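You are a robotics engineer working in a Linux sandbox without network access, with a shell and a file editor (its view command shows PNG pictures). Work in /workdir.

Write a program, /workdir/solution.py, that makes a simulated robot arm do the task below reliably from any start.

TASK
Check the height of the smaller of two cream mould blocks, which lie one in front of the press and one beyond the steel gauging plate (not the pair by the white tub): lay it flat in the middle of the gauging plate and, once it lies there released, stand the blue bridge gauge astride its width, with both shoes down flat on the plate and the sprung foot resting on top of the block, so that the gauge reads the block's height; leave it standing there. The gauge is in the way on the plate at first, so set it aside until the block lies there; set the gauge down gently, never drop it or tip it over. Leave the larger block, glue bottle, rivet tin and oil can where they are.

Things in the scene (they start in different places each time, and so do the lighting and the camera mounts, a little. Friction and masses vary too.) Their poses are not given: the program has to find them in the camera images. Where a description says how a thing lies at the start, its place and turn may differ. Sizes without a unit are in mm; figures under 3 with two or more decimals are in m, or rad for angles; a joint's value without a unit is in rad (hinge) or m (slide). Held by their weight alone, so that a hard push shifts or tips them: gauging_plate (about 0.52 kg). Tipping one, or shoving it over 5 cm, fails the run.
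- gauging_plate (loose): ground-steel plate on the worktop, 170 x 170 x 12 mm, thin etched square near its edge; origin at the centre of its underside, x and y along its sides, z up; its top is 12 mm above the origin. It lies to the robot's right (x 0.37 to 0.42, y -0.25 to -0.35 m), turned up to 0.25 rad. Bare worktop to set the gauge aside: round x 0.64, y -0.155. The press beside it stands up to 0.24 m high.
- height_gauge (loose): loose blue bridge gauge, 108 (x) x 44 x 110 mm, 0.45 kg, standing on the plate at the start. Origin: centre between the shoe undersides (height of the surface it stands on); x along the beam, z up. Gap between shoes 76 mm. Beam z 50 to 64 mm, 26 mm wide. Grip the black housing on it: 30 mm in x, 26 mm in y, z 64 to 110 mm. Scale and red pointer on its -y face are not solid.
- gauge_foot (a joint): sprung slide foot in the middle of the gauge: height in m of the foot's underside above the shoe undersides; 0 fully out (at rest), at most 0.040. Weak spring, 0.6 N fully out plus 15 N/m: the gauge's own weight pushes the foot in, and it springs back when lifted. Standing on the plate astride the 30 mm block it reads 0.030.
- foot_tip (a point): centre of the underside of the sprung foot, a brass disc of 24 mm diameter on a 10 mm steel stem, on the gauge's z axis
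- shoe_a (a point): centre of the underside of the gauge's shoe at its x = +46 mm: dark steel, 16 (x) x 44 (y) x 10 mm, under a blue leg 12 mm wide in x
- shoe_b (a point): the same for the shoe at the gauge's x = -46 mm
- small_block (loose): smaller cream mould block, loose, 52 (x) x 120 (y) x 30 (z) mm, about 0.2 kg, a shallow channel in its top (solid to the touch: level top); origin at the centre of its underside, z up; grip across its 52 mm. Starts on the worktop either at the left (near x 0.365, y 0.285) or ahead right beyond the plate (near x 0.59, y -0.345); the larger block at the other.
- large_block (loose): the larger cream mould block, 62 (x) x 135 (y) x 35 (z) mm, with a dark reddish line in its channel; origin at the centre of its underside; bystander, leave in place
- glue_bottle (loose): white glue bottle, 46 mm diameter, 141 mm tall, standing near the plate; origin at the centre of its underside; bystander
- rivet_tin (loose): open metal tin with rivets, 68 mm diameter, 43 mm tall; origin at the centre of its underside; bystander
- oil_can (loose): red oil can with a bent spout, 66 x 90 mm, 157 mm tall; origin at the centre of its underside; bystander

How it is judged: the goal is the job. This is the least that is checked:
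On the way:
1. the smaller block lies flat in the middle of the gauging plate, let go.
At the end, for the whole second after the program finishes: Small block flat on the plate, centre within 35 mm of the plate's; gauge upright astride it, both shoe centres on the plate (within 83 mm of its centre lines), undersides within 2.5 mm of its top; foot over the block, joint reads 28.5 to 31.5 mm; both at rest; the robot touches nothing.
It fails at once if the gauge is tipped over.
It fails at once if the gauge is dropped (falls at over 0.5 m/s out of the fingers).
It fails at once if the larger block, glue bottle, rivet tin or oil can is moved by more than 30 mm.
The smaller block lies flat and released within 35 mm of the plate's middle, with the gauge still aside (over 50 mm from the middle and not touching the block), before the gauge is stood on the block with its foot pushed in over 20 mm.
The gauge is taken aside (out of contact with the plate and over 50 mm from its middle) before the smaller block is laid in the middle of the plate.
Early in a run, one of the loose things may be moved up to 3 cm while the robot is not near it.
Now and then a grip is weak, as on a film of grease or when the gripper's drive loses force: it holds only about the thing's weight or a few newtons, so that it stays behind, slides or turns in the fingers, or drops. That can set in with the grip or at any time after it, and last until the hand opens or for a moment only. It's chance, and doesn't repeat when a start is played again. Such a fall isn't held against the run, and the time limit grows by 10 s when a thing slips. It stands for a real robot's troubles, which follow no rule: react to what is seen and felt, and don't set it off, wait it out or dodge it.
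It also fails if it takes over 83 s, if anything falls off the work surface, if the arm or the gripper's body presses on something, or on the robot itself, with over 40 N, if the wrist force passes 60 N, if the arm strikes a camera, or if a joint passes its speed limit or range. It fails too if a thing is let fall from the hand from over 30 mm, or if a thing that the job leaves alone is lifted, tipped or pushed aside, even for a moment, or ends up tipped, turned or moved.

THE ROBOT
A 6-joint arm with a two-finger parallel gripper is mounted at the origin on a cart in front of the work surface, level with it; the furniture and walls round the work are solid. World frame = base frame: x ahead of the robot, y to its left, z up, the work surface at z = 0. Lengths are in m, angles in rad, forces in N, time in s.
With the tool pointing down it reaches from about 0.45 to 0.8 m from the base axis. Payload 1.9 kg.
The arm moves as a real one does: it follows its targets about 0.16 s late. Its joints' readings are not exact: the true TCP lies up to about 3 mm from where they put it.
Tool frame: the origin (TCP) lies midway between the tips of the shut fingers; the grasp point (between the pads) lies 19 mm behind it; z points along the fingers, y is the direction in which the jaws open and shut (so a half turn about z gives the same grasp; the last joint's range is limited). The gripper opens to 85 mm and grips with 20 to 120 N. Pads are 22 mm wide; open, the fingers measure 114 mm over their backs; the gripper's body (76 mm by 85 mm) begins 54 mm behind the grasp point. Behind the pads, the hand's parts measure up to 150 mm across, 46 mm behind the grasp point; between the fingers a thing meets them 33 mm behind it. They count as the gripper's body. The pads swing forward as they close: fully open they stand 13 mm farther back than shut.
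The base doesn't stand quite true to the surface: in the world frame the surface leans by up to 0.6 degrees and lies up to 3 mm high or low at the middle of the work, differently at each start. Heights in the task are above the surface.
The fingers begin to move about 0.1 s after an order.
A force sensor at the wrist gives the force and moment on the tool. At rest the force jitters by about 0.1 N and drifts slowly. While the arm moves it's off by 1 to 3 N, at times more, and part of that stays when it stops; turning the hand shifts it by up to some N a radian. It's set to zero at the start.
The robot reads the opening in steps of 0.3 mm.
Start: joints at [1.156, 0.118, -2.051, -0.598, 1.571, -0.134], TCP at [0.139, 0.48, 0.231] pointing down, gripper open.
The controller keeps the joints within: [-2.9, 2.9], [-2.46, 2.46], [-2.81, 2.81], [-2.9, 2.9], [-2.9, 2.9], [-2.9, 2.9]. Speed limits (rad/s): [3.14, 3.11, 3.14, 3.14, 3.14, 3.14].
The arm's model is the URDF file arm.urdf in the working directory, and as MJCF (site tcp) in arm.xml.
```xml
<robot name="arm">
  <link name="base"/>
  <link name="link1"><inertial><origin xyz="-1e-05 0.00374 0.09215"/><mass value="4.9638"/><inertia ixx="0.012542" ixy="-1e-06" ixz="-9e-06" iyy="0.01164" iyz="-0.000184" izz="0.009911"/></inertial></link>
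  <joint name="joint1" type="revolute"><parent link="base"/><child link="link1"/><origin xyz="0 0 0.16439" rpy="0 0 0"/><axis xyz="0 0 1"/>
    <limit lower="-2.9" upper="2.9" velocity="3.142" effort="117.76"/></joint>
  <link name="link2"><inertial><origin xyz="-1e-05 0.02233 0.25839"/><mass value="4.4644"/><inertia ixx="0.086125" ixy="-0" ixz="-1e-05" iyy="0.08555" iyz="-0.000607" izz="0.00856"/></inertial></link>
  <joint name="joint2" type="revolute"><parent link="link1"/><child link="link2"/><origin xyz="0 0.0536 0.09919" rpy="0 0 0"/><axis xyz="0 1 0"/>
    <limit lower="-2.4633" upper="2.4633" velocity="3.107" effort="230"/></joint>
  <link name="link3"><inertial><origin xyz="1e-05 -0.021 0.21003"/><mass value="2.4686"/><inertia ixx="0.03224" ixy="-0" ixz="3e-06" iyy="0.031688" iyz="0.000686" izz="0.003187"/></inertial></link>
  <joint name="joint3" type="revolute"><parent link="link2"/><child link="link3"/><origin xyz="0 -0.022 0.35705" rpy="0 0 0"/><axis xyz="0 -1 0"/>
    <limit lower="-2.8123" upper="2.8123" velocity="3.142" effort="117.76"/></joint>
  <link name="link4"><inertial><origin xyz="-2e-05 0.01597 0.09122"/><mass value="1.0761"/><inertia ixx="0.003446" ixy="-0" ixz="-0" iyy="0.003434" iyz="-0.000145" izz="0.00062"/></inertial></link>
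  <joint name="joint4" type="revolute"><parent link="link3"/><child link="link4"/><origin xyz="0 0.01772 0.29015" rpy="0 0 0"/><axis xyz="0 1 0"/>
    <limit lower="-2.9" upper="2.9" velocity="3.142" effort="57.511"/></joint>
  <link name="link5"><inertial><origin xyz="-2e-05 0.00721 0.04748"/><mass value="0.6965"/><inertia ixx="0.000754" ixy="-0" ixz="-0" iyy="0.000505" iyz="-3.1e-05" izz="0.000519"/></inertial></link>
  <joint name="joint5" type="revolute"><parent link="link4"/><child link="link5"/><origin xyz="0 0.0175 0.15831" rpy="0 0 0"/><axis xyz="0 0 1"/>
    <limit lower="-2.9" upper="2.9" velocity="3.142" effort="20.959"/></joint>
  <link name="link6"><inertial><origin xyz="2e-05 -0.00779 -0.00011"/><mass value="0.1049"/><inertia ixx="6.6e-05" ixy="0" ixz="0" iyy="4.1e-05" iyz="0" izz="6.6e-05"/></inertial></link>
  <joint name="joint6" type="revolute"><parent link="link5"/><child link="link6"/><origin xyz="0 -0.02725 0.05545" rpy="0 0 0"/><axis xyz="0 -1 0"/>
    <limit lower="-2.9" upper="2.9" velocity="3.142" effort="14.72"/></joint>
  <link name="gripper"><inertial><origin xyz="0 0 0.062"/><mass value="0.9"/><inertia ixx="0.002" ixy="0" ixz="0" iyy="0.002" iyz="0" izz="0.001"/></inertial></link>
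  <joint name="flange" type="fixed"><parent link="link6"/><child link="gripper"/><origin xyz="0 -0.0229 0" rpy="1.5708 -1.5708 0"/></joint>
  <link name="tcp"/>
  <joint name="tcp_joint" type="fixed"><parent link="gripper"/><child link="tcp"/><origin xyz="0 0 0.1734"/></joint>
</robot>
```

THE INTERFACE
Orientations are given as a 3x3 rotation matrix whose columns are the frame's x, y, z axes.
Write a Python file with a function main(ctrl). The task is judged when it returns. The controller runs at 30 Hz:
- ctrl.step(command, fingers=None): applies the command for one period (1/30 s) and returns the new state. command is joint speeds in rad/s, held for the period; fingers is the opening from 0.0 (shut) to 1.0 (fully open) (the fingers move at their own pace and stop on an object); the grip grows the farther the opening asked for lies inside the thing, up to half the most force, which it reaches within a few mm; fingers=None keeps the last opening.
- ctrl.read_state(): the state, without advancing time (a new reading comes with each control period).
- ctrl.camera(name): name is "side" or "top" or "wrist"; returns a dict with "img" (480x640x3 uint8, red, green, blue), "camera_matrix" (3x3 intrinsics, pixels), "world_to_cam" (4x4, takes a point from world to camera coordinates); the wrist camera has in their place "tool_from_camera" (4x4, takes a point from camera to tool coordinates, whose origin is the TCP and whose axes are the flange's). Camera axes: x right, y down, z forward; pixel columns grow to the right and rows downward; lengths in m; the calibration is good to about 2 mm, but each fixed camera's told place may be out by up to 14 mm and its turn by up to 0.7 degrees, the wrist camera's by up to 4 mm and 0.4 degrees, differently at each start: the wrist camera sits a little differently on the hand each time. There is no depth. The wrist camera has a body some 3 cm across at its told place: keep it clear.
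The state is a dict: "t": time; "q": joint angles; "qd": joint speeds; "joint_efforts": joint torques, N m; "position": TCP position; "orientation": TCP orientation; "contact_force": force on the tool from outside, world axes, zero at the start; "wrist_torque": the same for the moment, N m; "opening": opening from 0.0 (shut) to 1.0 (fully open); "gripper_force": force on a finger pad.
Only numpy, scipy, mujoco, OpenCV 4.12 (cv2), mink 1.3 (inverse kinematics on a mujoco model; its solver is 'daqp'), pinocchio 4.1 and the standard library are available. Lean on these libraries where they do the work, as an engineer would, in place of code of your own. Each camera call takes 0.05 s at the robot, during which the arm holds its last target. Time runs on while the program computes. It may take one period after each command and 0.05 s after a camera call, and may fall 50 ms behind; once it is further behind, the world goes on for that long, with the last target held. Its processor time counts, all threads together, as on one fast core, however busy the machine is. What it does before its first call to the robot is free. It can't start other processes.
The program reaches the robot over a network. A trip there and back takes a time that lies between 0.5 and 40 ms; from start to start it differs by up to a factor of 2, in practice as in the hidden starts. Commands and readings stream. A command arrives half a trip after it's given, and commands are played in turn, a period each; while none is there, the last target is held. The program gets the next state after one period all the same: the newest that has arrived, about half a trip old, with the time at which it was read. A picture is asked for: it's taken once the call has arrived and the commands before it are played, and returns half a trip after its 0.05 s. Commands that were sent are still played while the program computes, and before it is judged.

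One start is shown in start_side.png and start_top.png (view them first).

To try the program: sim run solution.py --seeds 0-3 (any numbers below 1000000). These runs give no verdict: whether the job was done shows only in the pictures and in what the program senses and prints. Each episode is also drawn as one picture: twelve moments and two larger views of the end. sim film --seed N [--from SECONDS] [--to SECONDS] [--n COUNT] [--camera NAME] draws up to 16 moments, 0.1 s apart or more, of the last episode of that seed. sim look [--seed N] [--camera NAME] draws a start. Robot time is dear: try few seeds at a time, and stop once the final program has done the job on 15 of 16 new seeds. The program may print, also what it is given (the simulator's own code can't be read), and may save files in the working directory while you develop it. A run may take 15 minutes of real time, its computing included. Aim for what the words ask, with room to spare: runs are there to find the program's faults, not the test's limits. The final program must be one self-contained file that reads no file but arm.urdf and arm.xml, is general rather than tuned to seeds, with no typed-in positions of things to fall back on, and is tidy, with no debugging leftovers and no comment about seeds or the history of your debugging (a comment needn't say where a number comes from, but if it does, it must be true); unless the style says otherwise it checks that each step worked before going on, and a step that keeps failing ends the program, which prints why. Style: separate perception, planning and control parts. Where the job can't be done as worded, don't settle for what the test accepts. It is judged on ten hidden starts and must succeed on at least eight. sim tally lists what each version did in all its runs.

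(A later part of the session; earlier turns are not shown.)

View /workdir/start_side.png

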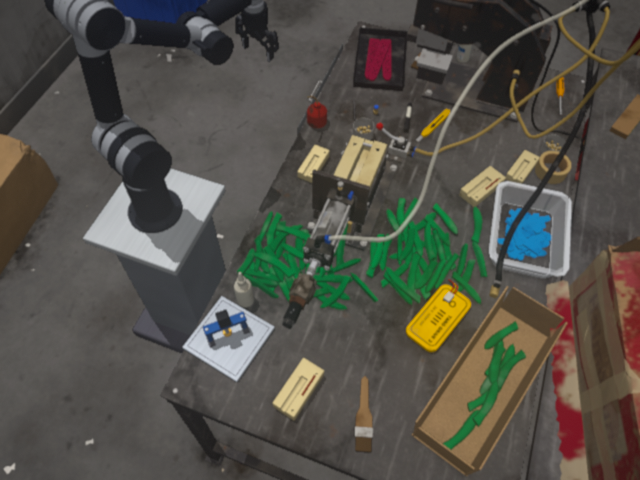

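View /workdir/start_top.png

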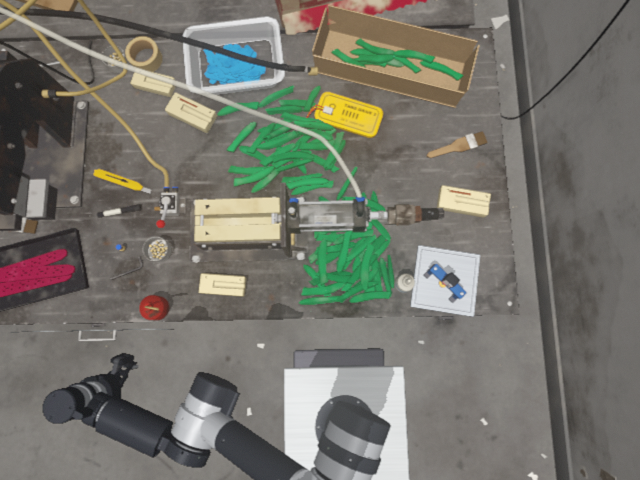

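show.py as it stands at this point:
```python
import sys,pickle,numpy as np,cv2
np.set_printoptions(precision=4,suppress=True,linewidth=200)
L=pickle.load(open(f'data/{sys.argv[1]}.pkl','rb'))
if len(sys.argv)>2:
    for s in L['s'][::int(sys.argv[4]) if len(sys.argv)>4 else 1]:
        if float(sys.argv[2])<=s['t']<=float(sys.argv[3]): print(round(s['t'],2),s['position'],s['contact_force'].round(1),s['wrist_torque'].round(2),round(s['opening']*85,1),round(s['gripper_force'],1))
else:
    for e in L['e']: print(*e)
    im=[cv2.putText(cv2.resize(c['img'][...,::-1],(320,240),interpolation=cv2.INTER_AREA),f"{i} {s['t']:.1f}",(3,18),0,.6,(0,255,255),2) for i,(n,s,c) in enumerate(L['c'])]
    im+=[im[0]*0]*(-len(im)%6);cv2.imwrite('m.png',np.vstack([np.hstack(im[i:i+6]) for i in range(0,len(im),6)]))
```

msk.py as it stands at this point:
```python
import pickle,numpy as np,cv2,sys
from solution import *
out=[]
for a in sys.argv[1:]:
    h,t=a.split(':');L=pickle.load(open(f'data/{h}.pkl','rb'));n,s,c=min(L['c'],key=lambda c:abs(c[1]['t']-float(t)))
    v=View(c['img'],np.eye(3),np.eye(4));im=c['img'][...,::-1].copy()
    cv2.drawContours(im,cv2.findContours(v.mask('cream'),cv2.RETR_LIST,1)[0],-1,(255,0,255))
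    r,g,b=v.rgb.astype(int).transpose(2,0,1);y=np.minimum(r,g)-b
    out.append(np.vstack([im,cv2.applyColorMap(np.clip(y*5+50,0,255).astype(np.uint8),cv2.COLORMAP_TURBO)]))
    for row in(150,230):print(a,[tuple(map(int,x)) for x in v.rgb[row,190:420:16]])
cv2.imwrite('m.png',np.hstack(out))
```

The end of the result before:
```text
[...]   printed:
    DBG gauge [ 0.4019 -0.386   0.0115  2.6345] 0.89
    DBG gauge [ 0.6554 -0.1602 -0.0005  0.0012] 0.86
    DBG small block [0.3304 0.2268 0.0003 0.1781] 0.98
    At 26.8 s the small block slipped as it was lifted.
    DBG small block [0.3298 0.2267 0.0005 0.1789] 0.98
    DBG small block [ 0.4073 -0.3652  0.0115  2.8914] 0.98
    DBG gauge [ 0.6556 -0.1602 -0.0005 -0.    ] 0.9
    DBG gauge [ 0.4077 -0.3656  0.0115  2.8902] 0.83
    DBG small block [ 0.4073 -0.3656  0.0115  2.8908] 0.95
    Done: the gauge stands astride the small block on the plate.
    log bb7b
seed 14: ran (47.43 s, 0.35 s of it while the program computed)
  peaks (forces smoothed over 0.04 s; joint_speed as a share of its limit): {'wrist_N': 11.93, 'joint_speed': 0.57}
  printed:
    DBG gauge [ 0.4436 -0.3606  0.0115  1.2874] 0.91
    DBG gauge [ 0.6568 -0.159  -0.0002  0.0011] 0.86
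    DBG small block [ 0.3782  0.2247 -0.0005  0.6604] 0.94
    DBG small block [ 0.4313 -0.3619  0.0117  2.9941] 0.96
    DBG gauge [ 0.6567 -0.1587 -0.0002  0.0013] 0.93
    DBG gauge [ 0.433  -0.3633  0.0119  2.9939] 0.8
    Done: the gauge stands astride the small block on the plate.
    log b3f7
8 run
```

```bash
cd /workdir; python show.py 9beb | tail -4; python show.py f1bf | tail -22; cp m.png m2.png; python show.py f1bf 23.5 27 3;  python show.py f1bf 31.5 38.2 2; python show.py bb7b 22.5 25.5 3; python msk.py 9beb:17 827c:1 1075:19
```

View /workdir/m.png

View /workdir/m2.png

```text
12.22 let_go None
15.51 measure_plate ('[ 0.393 -0.32   0.    -0.225]', array([ 0.394 , -0.2795,  0.2252]))
15.51 transfer ('Transfer(pick=array([ 0.5946, -0.2644,  0.0036, -1.5597]), place=array([ 0.393 , -0.32  ,  0.016 , -1.7958]), width=0.052, room=0.0027180247034333488)', array([ 0.394 , -0.2795,  0.2252]))
16.81 transfer ('Transfer(pick=array([ 0.5702, -0.2708,  0.004 , -1.4401]), place=array([ 0.393 , -0.32  ,  0.016 , -1.7958]), width=0.052, room=-0.022252974094512535)', array([ 0.5909, -0.2254,  0.2264]))
11.29 likeness ('0.9930092096328735', array([ 0.4734, -0.2941,  0.0964]))
11.29 carry None
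13.39 set_down None
13.48 likeness ('0.9842705130577087', array([ 0.6558, -0.161 ,  0.1448]))
14.35 lower_until ('True', array([ 0.6562, -0.1604,  0.0735]))
15.98 let_go None
19.18 measure_plate ('[ 0.491 -0.298  0.    -0.075]', array([ 0.4914, -0.2573,  0.2255]))
19.18 transfer ('Transfer(pick=array([ 0.3531,  0.2695,  0.0108, -2.1041]), place=array([ 0.491 , -0.298 ,  0.023 , -1.6458]), width=0.052, room=0.0035360062782996042)', array([ 0.4914, -0.2573,  0.2255]))
21.4 transfer ('Transfer(pick=array([ 0.3467,  0.2957,  0.0105, -2.1093]), place=array([ 0.491 , -0.298 ,  0.023 , -1.6458]), width=0.052, room=0.0035360062782996042)', array([0.3746, 0.3032, 0.2264]))
21.4 pick None
22.57 lower_until ('False', array([0.3468, 0.2959, 0.0109]))
25.43 lower_until ('True', array([0.3493, 0.2972, 0.0249]))
26.0 let_go None
28.1 transfer ('Transfer(pick=array([ 0.3493,  0.2972,  0.011 , -2.1093]), place=array([ 0.491 , -0.298 ,  0.023 , -1.6458]), width=0.052, room=0.0035360062782996042)', array([0.349 , 0.2972, 0.2248]))
28.19 transfer ('Transfer(pick=array([ 0.3462,  0.2962,  0.0105, -2.1096]), place=array([ 0.491 , -0.298 ,  0.023 , -1.6458]), width=0.052, room=0.0035360062782996042)', array([0.3491, 0.2973, 0.2249]))
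28.19 pick None
29.26 lower_until ('False', array([0.3464, 0.2964, 0.0109]))
32.22 likeness ('0.9967992901802063', array([0.3465, 0.2966, 0.0226]))
32.22 carry None
35.75 lower_until ('True', array([ 0.494 , -0.296 ,  0.1505]))
38.22 let_go None
39.55 transfer ('Transfer(pick=array([ 0.494 , -0.296 ,  0.023 , -1.6458]), place=array([ 0.491 , -0.298 ,  0.023 , -1.6458]), width=0.052, room=0.0013644602457200596)', array([ 0.4939, -0.2958,  0.2243]))
23.57 [0.3453 0.2949 0.016 ] [ 0.7  2.  -0.1] [-0.02  0.01 -0.  ] 66.0 0.0
23.67 [0.3458 0.2952 0.0143] [0.4 2.3 0.3] [-0.01  0.01  0.  ] 66.0 0.0
23.77 [0.3464 0.2957 0.0133] [0.1 2.3 0.5] [-0.01 -0.    0.  ] 66.0 0.0
23.87 [0.3467 0.2958 0.0122] [0.4 2.2 0.4] [-0.02  0.01  0.01] 66.0 0.0
23.97 [0.3468 0.2959 0.0112] [ 0.7  1.8 -0.1] [-0.01  0.01 -0.01] 66.0 0.0
24.07 [0.3468 0.2959 0.0109] [0.7 2.1 0.1] [-0.01  0.01 -0.  ] 66.0 0.0
24.17 [0.3469 0.296  0.011 ] [0.5 2.1 0.1] [-0.01  0.01  0.  ] 66.0 0.0
24.27 [0.347  0.2959 0.011 ] [0.5 2.1 0.1] [-0.01  0.01 -0.01] 66.0 0.0
24.37 [0.3472 0.2959 0.0111] [ 5.4 -2.7  3.8] [-0.8  -1.05  0.01] 54.2 2.6
24.47 [0.3477 0.2963 0.0116] [ 0.3  2.1 -0.2] [-0.02  0.06 -0.01] 50.1 62.8
24.57 [0.3477 0.2963 0.0116] [ 0.4  2.  -0.1] [ 0.    0.08 -0.01] 50.1 62.8
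24.73 [0.3477 0.2962 0.0114] [0.6 2.  0.4] [ 0.02 -0.09  0.01] 51.5 6.3
24.83 [0.3477 0.2962 0.0114] [1.  1.6 1. ] [-0.04 -0.13 -0.  ] 51.7 5.6
24.93 [0.3467 0.2956 0.011 ] [ 0.9  1.3 -1.1] [-0.04 -0.06 -0.  ] 51.7 5.5
25.03 [0.3472 0.296  0.0151] [ 0.7  2.4 -1.1] [0.03 0.09 0.01] 51.7 4.5
25.13 [0.3485 0.2968 0.0208] [0.3 2.  0.1] [0.04 0.07 0.01] 51.5 3.1
25.23 [0.3487 0.2969 0.0236] [0.2 1.9 9.3] [0.08 0.2  0.  ] 39.1 4.3
25.33 [0.3493 0.2973 0.0249] [-0.   1.4 16.5] [0.08 0.21 0.01] 23.3 8.2
25.43 [0.3494 0.2973 0.0252] [ 0.1  1.8 13.2] [-0.    0.06  0.  ] 7.4 6.6
25.53 [0.3492 0.2972 0.025 ] [ 0.3  1.7 12.2] [-0.02  0.03 -0.  ] 0.0 6.0
25.63 [0.3492 0.2972 0.025 ] [ 0.4  1.9 12.2] [-0.02  0.03  0.01] -0.0 6.0
25.73 [0.3492 0.2972 0.025 ] [ 0.4  1.8 12.2] [-0.02  0.03 -0.  ] -0.0 6.0
25.83 [0.3492 0.2972 0.025 ] [ 0.3  1.9 12. ] [-0.01  0.03  0.  ] -0.0 6.0
25.93 [0.3492 0.2972 0.025 ] [ 0.4  1.8 12.3] [-0.03  0.03 -0.01] -0.0 6.0
26.03 [0.3494 0.2973 0.0249] [-0.4  1.2 21.7] [-0.1   0.17  0.  ] -0.0 10.9
26.13 [0.3491 0.2971 0.0251] [ 1.6  1.3 13.9] [-0.14 -0.26 -0.01] 2.2 6.8
26.23 [0.3486 0.2969 0.0253] [0.2 1.7 2.9] [ 0.05  0.03 -0.  ] 17.0 1.3
26.33 [0.348  0.2965 0.0247] [0.3 1.4 0.2] [-0.02  0.02  0.  ] 31.8 0.0
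26.43 [0.3485 0.2968 0.0249] [0.7 1.7 0.4] [-0.01  0.01  0.01] 46.8 0.0
26.53 [0.3489 0.297  0.0251] [0.7 2.  0.2] [-0.    0.01 -0.  ] 61.3 0.0
26.63 [0.3491 0.2972 0.0252] [0.6 1.9 0.1] [-0.   -0.01  0.  ] 66.0 0.0
26.73 [0.3493 0.2972 0.0252] [0.6 2.  0.1] [-0.01  0.01 -0.  ] 66.0 0.0
26.83 [0.3493 0.2973 0.0254] [ 0.6  1.9 -0.1] [-0.01  0.   -0.  ] 66.0 0.0
26.93 [0.3491 0.2972 0.0269] [ 0.6  2.4 -1.1] [-0.02  0.01  0.01] 66.0 0.0
31.52 [0.3472 0.297  0.0116] [0.7 2.  4.2] [ 0.02  0.08 -0.01] 50.1 63.0
31.58 [0.347  0.2969 0.0116] [1.6 3.  4.4] [ 0.21 -0.12 -0.01] 50.1 63.0
31.65 [0.3462 0.2964 0.0119] [ 0.2  1.8 -3.2] [-0.02  0.02  0.01] 50.1 62.6
31.72 [0.3464 0.2965 0.0145] [ 0.5  2.2 -2.4] [-0.02  0.02  0.01] 50.1 62.6
31.78 [0.3473 0.2971 0.0185] [ 0.9  2.  -1.5] [ 0.01 -0.03  0.  ] 50.1 62.6
31.85 [0.3478 0.2974 0.0215] [ 0.4  2.2 -1.5] [ 0.   -0.02 -0.01] 50.1 62.6
31.92 [0.3476 0.2973 0.0228] [ 0.5  1.9 -2.4] [ 0.01 -0.01  0.01] 50.1 62.6
31.98 [0.3472 0.297  0.023 ] [ 0.8  2.  -2.1] [-0.   -0.    0.01] 50.1 62.6
32.05 [0.3468 0.2968 0.0228] [ 0.5  2.1 -2.5] [0.01 0.   0.  ] 50.1 62.6
32.12 [0.3466 0.2966 0.0226] [ 0.6  1.9 -2.3] [ 0. -0. -0.] 50.1 62.6
32.25 [0.3465 0.2965 0.0226] [ 0.5  1.7 -2.7] [-0.    0.   -0.01] 50.1 62.6
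32.32 [0.3465 0.2966 0.0227] [ 0.6  1.6 -2.7] [-0.  0. -0.] 50.1 62.6
32.38 [0.3464 0.2965 0.023 ] [ 0.6  1.4 -2.5] [ 0.01 -0.01  0.  ] 50.1 62.6
32.45 [0.3461 0.2963 0.0242] [ 0.2  1.7 -3.6] [ 0.01 -0.01 -0.01] 50.1 62.6
32.52 [0.3455 0.2959 0.0282] [-0.   2.2 -5. ] [-0.01 -0.01  0.  ] 50.1 62.6
32.58 [0.3452 0.2957 0.0366] [-0.2  2.6 -5.4] [ 0.01 -0.01 -0.  ] 50.1 62.6
32.65 [0.3445 0.2953 0.0494] [ 1.2  1.4 -4. ] [ 0.02 -0.05 -0.  ] 50.1 62.6
32.72 [0.3436 0.2948 0.0652] [-1.1  2.6 -5.5] [-0.    0.02 -0.  ] 50.1 62.6
32.78 [0.3438 0.2949 0.0833] [-0.3  1.7 -3.8] [-0. -0. -0.] 50.1 62.6
32.85 [0.3444 0.2952 0.1022] [ 1.4  2.  -3.7] [ 0.02 -0.02 -0.01] 50.1 62.6
32.92 [0.3447 0.2954 0.121 ] [ 1.3  2.6 -4.1] [ 0.01 -0.01 -0.  ] 50.1 62.6
32.98 [0.3448 0.2955 0.1396] [ 0.6  2.  -3.6] [ 0.    0.   -0.01] 50.1 62.6
33.05 [0.3448 0.2955 0.1581] [-0.1  1.5 -2. ] [-0.   -0.01 -0.01] 50.1 62.6
33.12 [0.3448 0.2955 0.1765] [-0.8  1.  -2.1] [ 0.02 -0.02  0.  ] 50.1 62.6
33.18 [0.3448 0.2946 0.1936] [ 0.3  5.2 -1.6] [ 0.11  0.03 -0.  ] 50.1 62.6
33.25 [0.3459 0.2901 0.2077] [ 0.8  2.3 -0.2] [ 0.14  0.04 -0.01] 50.1 62.7
33.32 [0.3481 0.2809 0.217 ] [ 1.   3.9 -0.4] [0.12 0.02 0.01] 50.1 62.7
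33.38 [0.3521 0.268  0.2232] [ 0.3  4.8 -1.5] [ 0.07  0.   -0.  ] 50.1 62.6
33.45 [0.3565 0.2522 0.2259] [-0.   3.8 -2.8] [ 0.04 -0.02  0.  ] 50.1 62.6
33.52 [0.3603 0.2346 0.2262] [ 0.9  2.3 -2.9] [ 0.02  0.01 -0.  ] 50.1 62.6
33.58 [0.3641 0.2165 0.226 ] [-0.2 -0.1 -1.8] [ 0. -0.  0.] 50.1 62.6
33.65 [0.3678 0.1983 0.2259] [-0.8  1.5 -3. ] [-0.01 -0.01  0.  ] 50.1 62.6
33.72 [0.3709 0.1799 0.2259] [-0.7  2.1 -3. ] [ 0.   -0.03 -0.01] 50.1 62.6
33.78 [0.3729 0.1614 0.2259] [-0.3  1.8 -2.9] [ 0.   -0.02 -0.  ] 50.1 62.6
33.85 [0.3741 0.1429 0.2259] [ 0.3  0.7 -1.5] [ 0. -0.  0.] 50.1 62.6
33.92 [0.3751 0.1243 0.2259] [-0.3  2.3 -1.8] [-0.01  0.02  0.  ] 50.1 62.6
33.98 [0.3768 0.106  0.2261] [ 0.8  2.2 -1.8] [-0.01  0.04 -0.  ] 50.1 62.6
34.05 [0.3797 0.0879 0.2262] [-0.4  0.1 -4. ] [0.   0.04 0.  ] 50.1 62.6
34.12 [0.3833 0.07   0.2262] [ 1.6  0.1 -2.9] [-0.   -0.06  0.01] 50.1 62.6
34.18 [0.3865 0.0522 0.2252] [-0.   2.2 -4.7] [-0.01  0.04  0.  ] 50.1 62.6
34.25 [0.3908 0.0347 0.2244] [-2.3  1.1 -2.3] [ 0.    0.02 -0.  ] 50.1 62.6
34.32 [0.3961 0.0171 0.2241] [-1.4  1.9 -1.4] [-0.01 -0.    0.01] 50.1 62.6
34.38 [ 0.4019 -0.0005  0.2242] [-0.3  1.6 -1.6] [ 0.01 -0.02 -0.  ] 50.1 62.6
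34.45 [ 0.4075 -0.0182  0.2243] [-1.3  3.7 -2.3] [ 0.   -0.02  0.  ] 50.1 62.6
34.52 [ 0.413  -0.0359  0.2243] [-1.4  1.9 -0.3] [-0.   -0.01  0.01] 50.1 62.6
34.58 [ 0.4184 -0.0536  0.2243] [-1.1  2.1 -2.2] [-0.01 -0.02  0.01] 50.1 62.6
34.65 [ 0.4238 -0.0714  0.2244] [-0.7  2.  -2.8] [ 0.   -0.02  0.01] 50.1 62.6
34.72 [ 0.4292 -0.0891  0.2245] [-0.3  3.8 -2.6] [ 0. -0.  0.] 50.1 62.6
34.78 [ 0.4345 -0.1069  0.2245] [ 2.   2.5 -4.1] [ 0.   -0.01  0.01] 50.1 62.6
34.85 [ 0.44   -0.1248  0.2247] [ 1.4  2.8 -1.5] [ 0.01 -0.01  0.01] 50.1 62.6
34.92 [ 0.4457 -0.1427  0.2251] [ 2.3  0.4 -2.7] [ 0.01 -0.    0.01] 50.1 62.6
34.98 [ 0.4517 -0.1608  0.2258] [ 2.3  2.3 -2.5] [0.01 0.01 0.02] 50.1 62.6
35.05 [ 0.4574 -0.1789  0.2263] [ 1.   3.5 -2.8] [ 0.   -0.01  0.01] 50.1 62.6
35.12 [ 0.4627 -0.1967  0.2263] [ 1.   2.6 -1.8] [ 0.01 -0.01  0.01] 50.1 62.6
35.18 [ 0.468  -0.2146  0.2263] [-0.8  4.3 -4.4] [ 0.01  0.01 -0.  ] 50.1 62.6
35.25 [ 0.4734 -0.2324  0.2264] [ 0.2  5.  -3.5] [-0.01  0.    0.01] 50.1 62.6
35.32 [ 0.4787 -0.2499  0.2261] [ 0.2  0.4 -3.2] [-0.03 -0.    0.01] 50.1 62.6
35.38 [ 0.4836 -0.2659  0.2243] [-1.3  0.7 -3.3] [-0.12 -0.07  0.  ] 50.1 62.6
35.45 [ 0.4867 -0.2781  0.2181] [-0.6  1.  -2.7] [-0.09 -0.01  0.02] 50.1 62.6
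35.52 [ 0.4893 -0.2866  0.2083] [ 0.3  2.  -4. ] [-0.02  0.05  0.01] 50.1 62.6
35.58 [ 0.492  -0.2922  0.1959] [-0.1  2.1 -2.6] [-0.1  -0.04  0.01] 50.1 62.6
35.65 [ 0.493  -0.2945  0.1796] [ 0.2  2.1 -1.7] [-0.03 -0.02  0.01] 50.1 62.6
35.72 [ 0.4936 -0.2966  0.1629] [-10.4  -1.9  18.2] [-0.38  1.44  0.24] 50.1 66.7
35.78 [ 0.493  -0.2978  0.1489] [ -4.6 -10.9  11.6] [-1.55  0.17 -0.2 ] 50.1 69.7
35.85 [ 0.4906 -0.2955  0.1496] [ 0.8  2.1 -5. ] [ 0.02 -0.09  0.01] 50.1 67.2
35.92 [ 0.49   -0.2945  0.1597] [ 0.1  2.1 -1. ] [ 0.    0.06 -0.  ] 50.1 67.4
35.98 [ 0.4916 -0.2953  0.169 ] [ 0.7  1.8 -1.2] [-0.02 -0.03  0.  ] 50.1 67.5
36.05 [ 0.4925 -0.2955  0.1725] [ 0.2  1.9 -1.8] [-0.02 -0.03 -0.  ] 50.1 67.5
36.12 [ 0.4923 -0.2952  0.1725] [ 0.1  1.5 -2.6] [-0.01  0.    0.01] 50.1 67.5
36.18 [ 0.4923 -0.2951  0.1724] [-0.1  1.7 -2.8] [-0.02 -0.01  0.01] 50.1 67.5
36.25 [ 0.4924 -0.2951  0.1725] [ 0.2  1.9 -2.6] [-0.01 -0.    0.  ] 50.1 67.5
36.32 [ 0.4924 -0.295   0.1725] [ 0.1  2.  -2.4] [-0.02 -0.01 -0.  ] 50.1 67.5
36.38 [ 0.4925 -0.295   0.1718] [ 0.1  2.3 -3. ] [-0.01  0.02  0.01] 50.1 67.5
36.45 [ 0.493  -0.2953  0.1713] [ 0.1  2.  -2.7] [-0.02 -0.    0.01] 50.1 67.5
36.52 [ 0.4935 -0.2957  0.1708] [ 0.4  2.2 -2.5] [-0.02 -0.01  0.01] 50.1 67.5
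36.58 [ 0.4939 -0.296   0.1702] [ 0.2  2.2 -2.5] [-0.02 -0.    0.  ] 50.1 67.5
36.65 [ 0.4943 -0.2962  0.1697] [ 0.3  1.8 -2.4] [-0.04 -0.01  0.01] 50.1 67.5
36.72 [ 0.4943 -0.2962  0.1688] [ 0.2  2.  -2.5] [-0.01 -0.01  0.  ] 50.1 67.5
36.78 [ 0.494  -0.296   0.1675] [ 0.3  1.7 -2.7] [-0.01  0.    0.02] 50.1 67.4
36.85 [ 0.4938 -0.2958  0.1663] [-0.   1.  -2.7] [-0.01  0.01  0.01] 50.1 67.5
36.92 [ 0.4936 -0.2957  0.1653] [-0.   1.4 -3.2] [-0.01  0.01  0.  ] 50.1 67.5
36.98 [ 0.4936 -0.2956  0.1644] [-0.1  2.1 -2.9] [-0.02 -0.01  0.01] 50.1 67.5
37.05 [ 0.4935 -0.2956  0.1635] [-0.1  2.3 -2.8] [-0.02  0.    0.01] 50.1 67.5
37.12 [ 0.4935 -0.2955  0.1627] [ 0.1  2.  -2.8] [-0.03 -0.01 -0.  ] 50.1 67.5
37.18 [ 0.4935 -0.2955  0.1618] [ 0.3  2.  -2.3] [-0.01 -0.01  0.  ] 50.1 67.5
37.25 [ 0.4935 -0.2955  0.161 ] [-0.1  2.2 -2.4] [-0.01  0.01  0.  ] 50.1 67.5
37.32 [ 0.4934 -0.2955  0.1602] [-0.1  2.2 -2.1] [-0.01 -0.    0.  ] 50.1 67.5
37.38 [ 0.4934 -0.2955  0.1594] [ 0.5  2.2 -2.3] [-0.03 -0.    0.  ] 50.1 67.5
37.45 [ 0.4934 -0.2955  0.1586] [ 0.3  2.3 -2.2] [-0.03  0.01  0.01] 50.1 67.5
37.52 [ 0.4934 -0.2955  0.1578] [-0.4  1.8 -2.7] [-0.01 -0.01 -0.  ] 50.1 67.5
37.58 [ 0.4934 -0.2955  0.157 ] [ 0.2  2.2 -2.5] [-0.01  0.   -0.  ] 50.1 67.5
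37.65 [ 0.4934 -0.2955  0.1561] [ 0.4  2.4 -2.2] [-0.01  0.    0.01] 50.1 67.5
37.72 [ 0.4934 -0.2955  0.1553] [-0.1  2.  -2.6] [-0.03  0.01  0.01] 50.1 67.5
37.78 [ 0.4934 -0.2955  0.1545] [ 0.2  1.9 -2.5] [-0.02 -0.02  0.  ] 50.1 67.5
37.85 [ 0.4934 -0.2955  0.1537] [-0.1  2.1 -2.4] [-0.02  0.    0.  ] 50.1 67.5
37.92 [ 0.4934 -0.2955  0.1529] [-0.   1.9 -2.3] [-0.02 -0.01 -0.  ] 50.1 67.5
37.98 [ 0.4934 -0.2955  0.1522] [-0.6  1.7 -1.7] [-0.04  0.02  0.  ] 50.1 67.5
38.05 [ 0.4936 -0.2956  0.1516] [-1.5  1.5  0.3] [-0.06  0.16  0.02] 50.1 67.7
38.12 [ 0.4938 -0.2958  0.1512] [-2.6  0.7  1.8] [-0.12  0.29  0.05] 50.1 68.0
38.18 [ 0.4939 -0.296   0.1508] [-3.6 -0.1  4. ] [-0.15  0.43  0.07] 50.1 68.3
22.64 [0.3314 0.2272 0.0051] [3.  0.3 0.2] [-0.02  0.14 -0.1 ] 51.2 28.2
22.74 [0.3313 0.2272 0.0051] [4.  0.8 1.1] [ 0.04 -0.01 -0.1 ] 51.5 13.8
22.84 [0.3311 0.2271 0.0048] [4.4 0.9 1.2] [ 0.04 -0.06 -0.1 ] 51.5 13.6
22.94 [0.3305 0.2268 0.0057] [ 2.9  0.2 -1.8] [-0.02  0.09 -0.11] 51.5 12.8
23.04 [0.3318 0.2274 0.011 ] [ 3.3  0.8 -1.1] [-0.02  0.05 -0.1 ] 51.5 10.8
23.14 [0.3322 0.2276 0.0155] [ 3.5  1.  -0.1] [-0.    0.03 -0.09] 51.5 9.1
23.24 [0.3319 0.2275 0.0169] [ 3.3  0.5 -1.2] [ 0.   -0.01 -0.1 ] 51.5 13.4
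23.34 [0.3314 0.2272 0.0168] [4.3 0.5 0. ] [ 0.04 -0.05 -0.1 ] 51.5 13.6
23.44 [0.3312 0.2271 0.0166] [4.1 0.3 0.8] [ 0.03 -0.06 -0.1 ] 51.5 13.7
23.54 [0.331  0.2271 0.0165] [4.  0.7 1.5] [ 0.05 -0.1  -0.1 ] 51.5 13.8
23.64 [0.3309 0.227  0.0165] [4.  0.7 0.9] [ 0.05 -0.08 -0.1 ] 51.5 13.8
23.74 [0.3308 0.2269 0.0165] [ 3.7  0.5 -0. ] [ 0.04 -0.05 -0.1 ] 51.5 13.7
23.84 [0.3308 0.2269 0.0165] [3.6 0.5 0.2] [ 0.03 -0.05 -0.09] 51.5 13.7
23.94 [0.3306 0.2269 0.0162] [3.5 0.2 1.1] [ 0.02 -0.11 -0.1 ] 51.5 14.0
24.04 [0.3306 0.2269 0.0152] [4.  0.5 1.1] [ 0.01 -0.1  -0.09] 51.5 14.6
24.14 [0.3302 0.2267 0.0135] [3.8 0.8 1.3] [ 0.01 -0.08 -0.1 ] 51.5 15.6
24.24 [0.3298 0.2265 0.0119] [3.9 0.7 1.6] [ 0.02 -0.08 -0.09] 51.5 16.5
24.34 [0.3295 0.2263 0.0105] [4.6 0.7 1. ] [ 0.01 -0.07 -0.11] 51.5 13.8
24.44 [0.3296 0.2264 0.0092] [2.6 0.3 1.4] [-0.04  0.2  -0.09] 51.5 13.6
24.54 [0.33   0.2266 0.0081] [2.7 0.1 1.3] [-0.04  0.2  -0.11] 51.5 13.6
24.64 [0.3304 0.2268 0.0071] [ 2.8 -0.   1. ] [-0.05  0.21 -0.1 ] 51.5 13.6
24.74 [0.3306 0.2268 0.0059] [ 2.6 -0.4  1.2] [-0.04  0.22 -0.11] 51.5 13.6
24.84 [0.3306 0.2269 0.0049] [2.4 0.4 1.4] [-0.04  0.17 -0.09] 51.5 13.6
24.94 [0.3306 0.2269 0.0045] [2.5 0.4 0.9] [-0.07  0.2  -0.08] 51.5 13.6
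25.04 [0.3307 0.2269 0.0045] [ 2.7  0.3 -0.2] [-0.04  0.12 -0.09] 51.5 13.4
25.14 [0.3309 0.227  0.0046] [3.3 0.3 0. ] [-0.    0.   -0.09] 63.2 0.0
25.24 [0.3309 0.227  0.0047] [ 3.2  0.2 -0.2] [ 0.   -0.01 -0.09] 66.0 0.0
25.34 [0.3309 0.227  0.0047] [ 3.2  0.3 -0.1] [-0.01 -0.   -0.1 ] 66.0 0.0
25.44 [0.3309 0.227  0.0047] [ 3.2  0.1 -0.1] [-0.01 -0.01 -0.1 ] 66.0 0.0
Traceback (most recent call last):
  File "/workdir/msk.py", line 7, in <module>
    cv2.drawContours(im,cv2.findContours(v.mask('cream'),cv2.RETR_LIST,1)[0],-1,(255,0,255))
                                         ^^^^^^
AttributeError: 'View' object has no attribute 'mask'. Did you mean: 'masks'?
```

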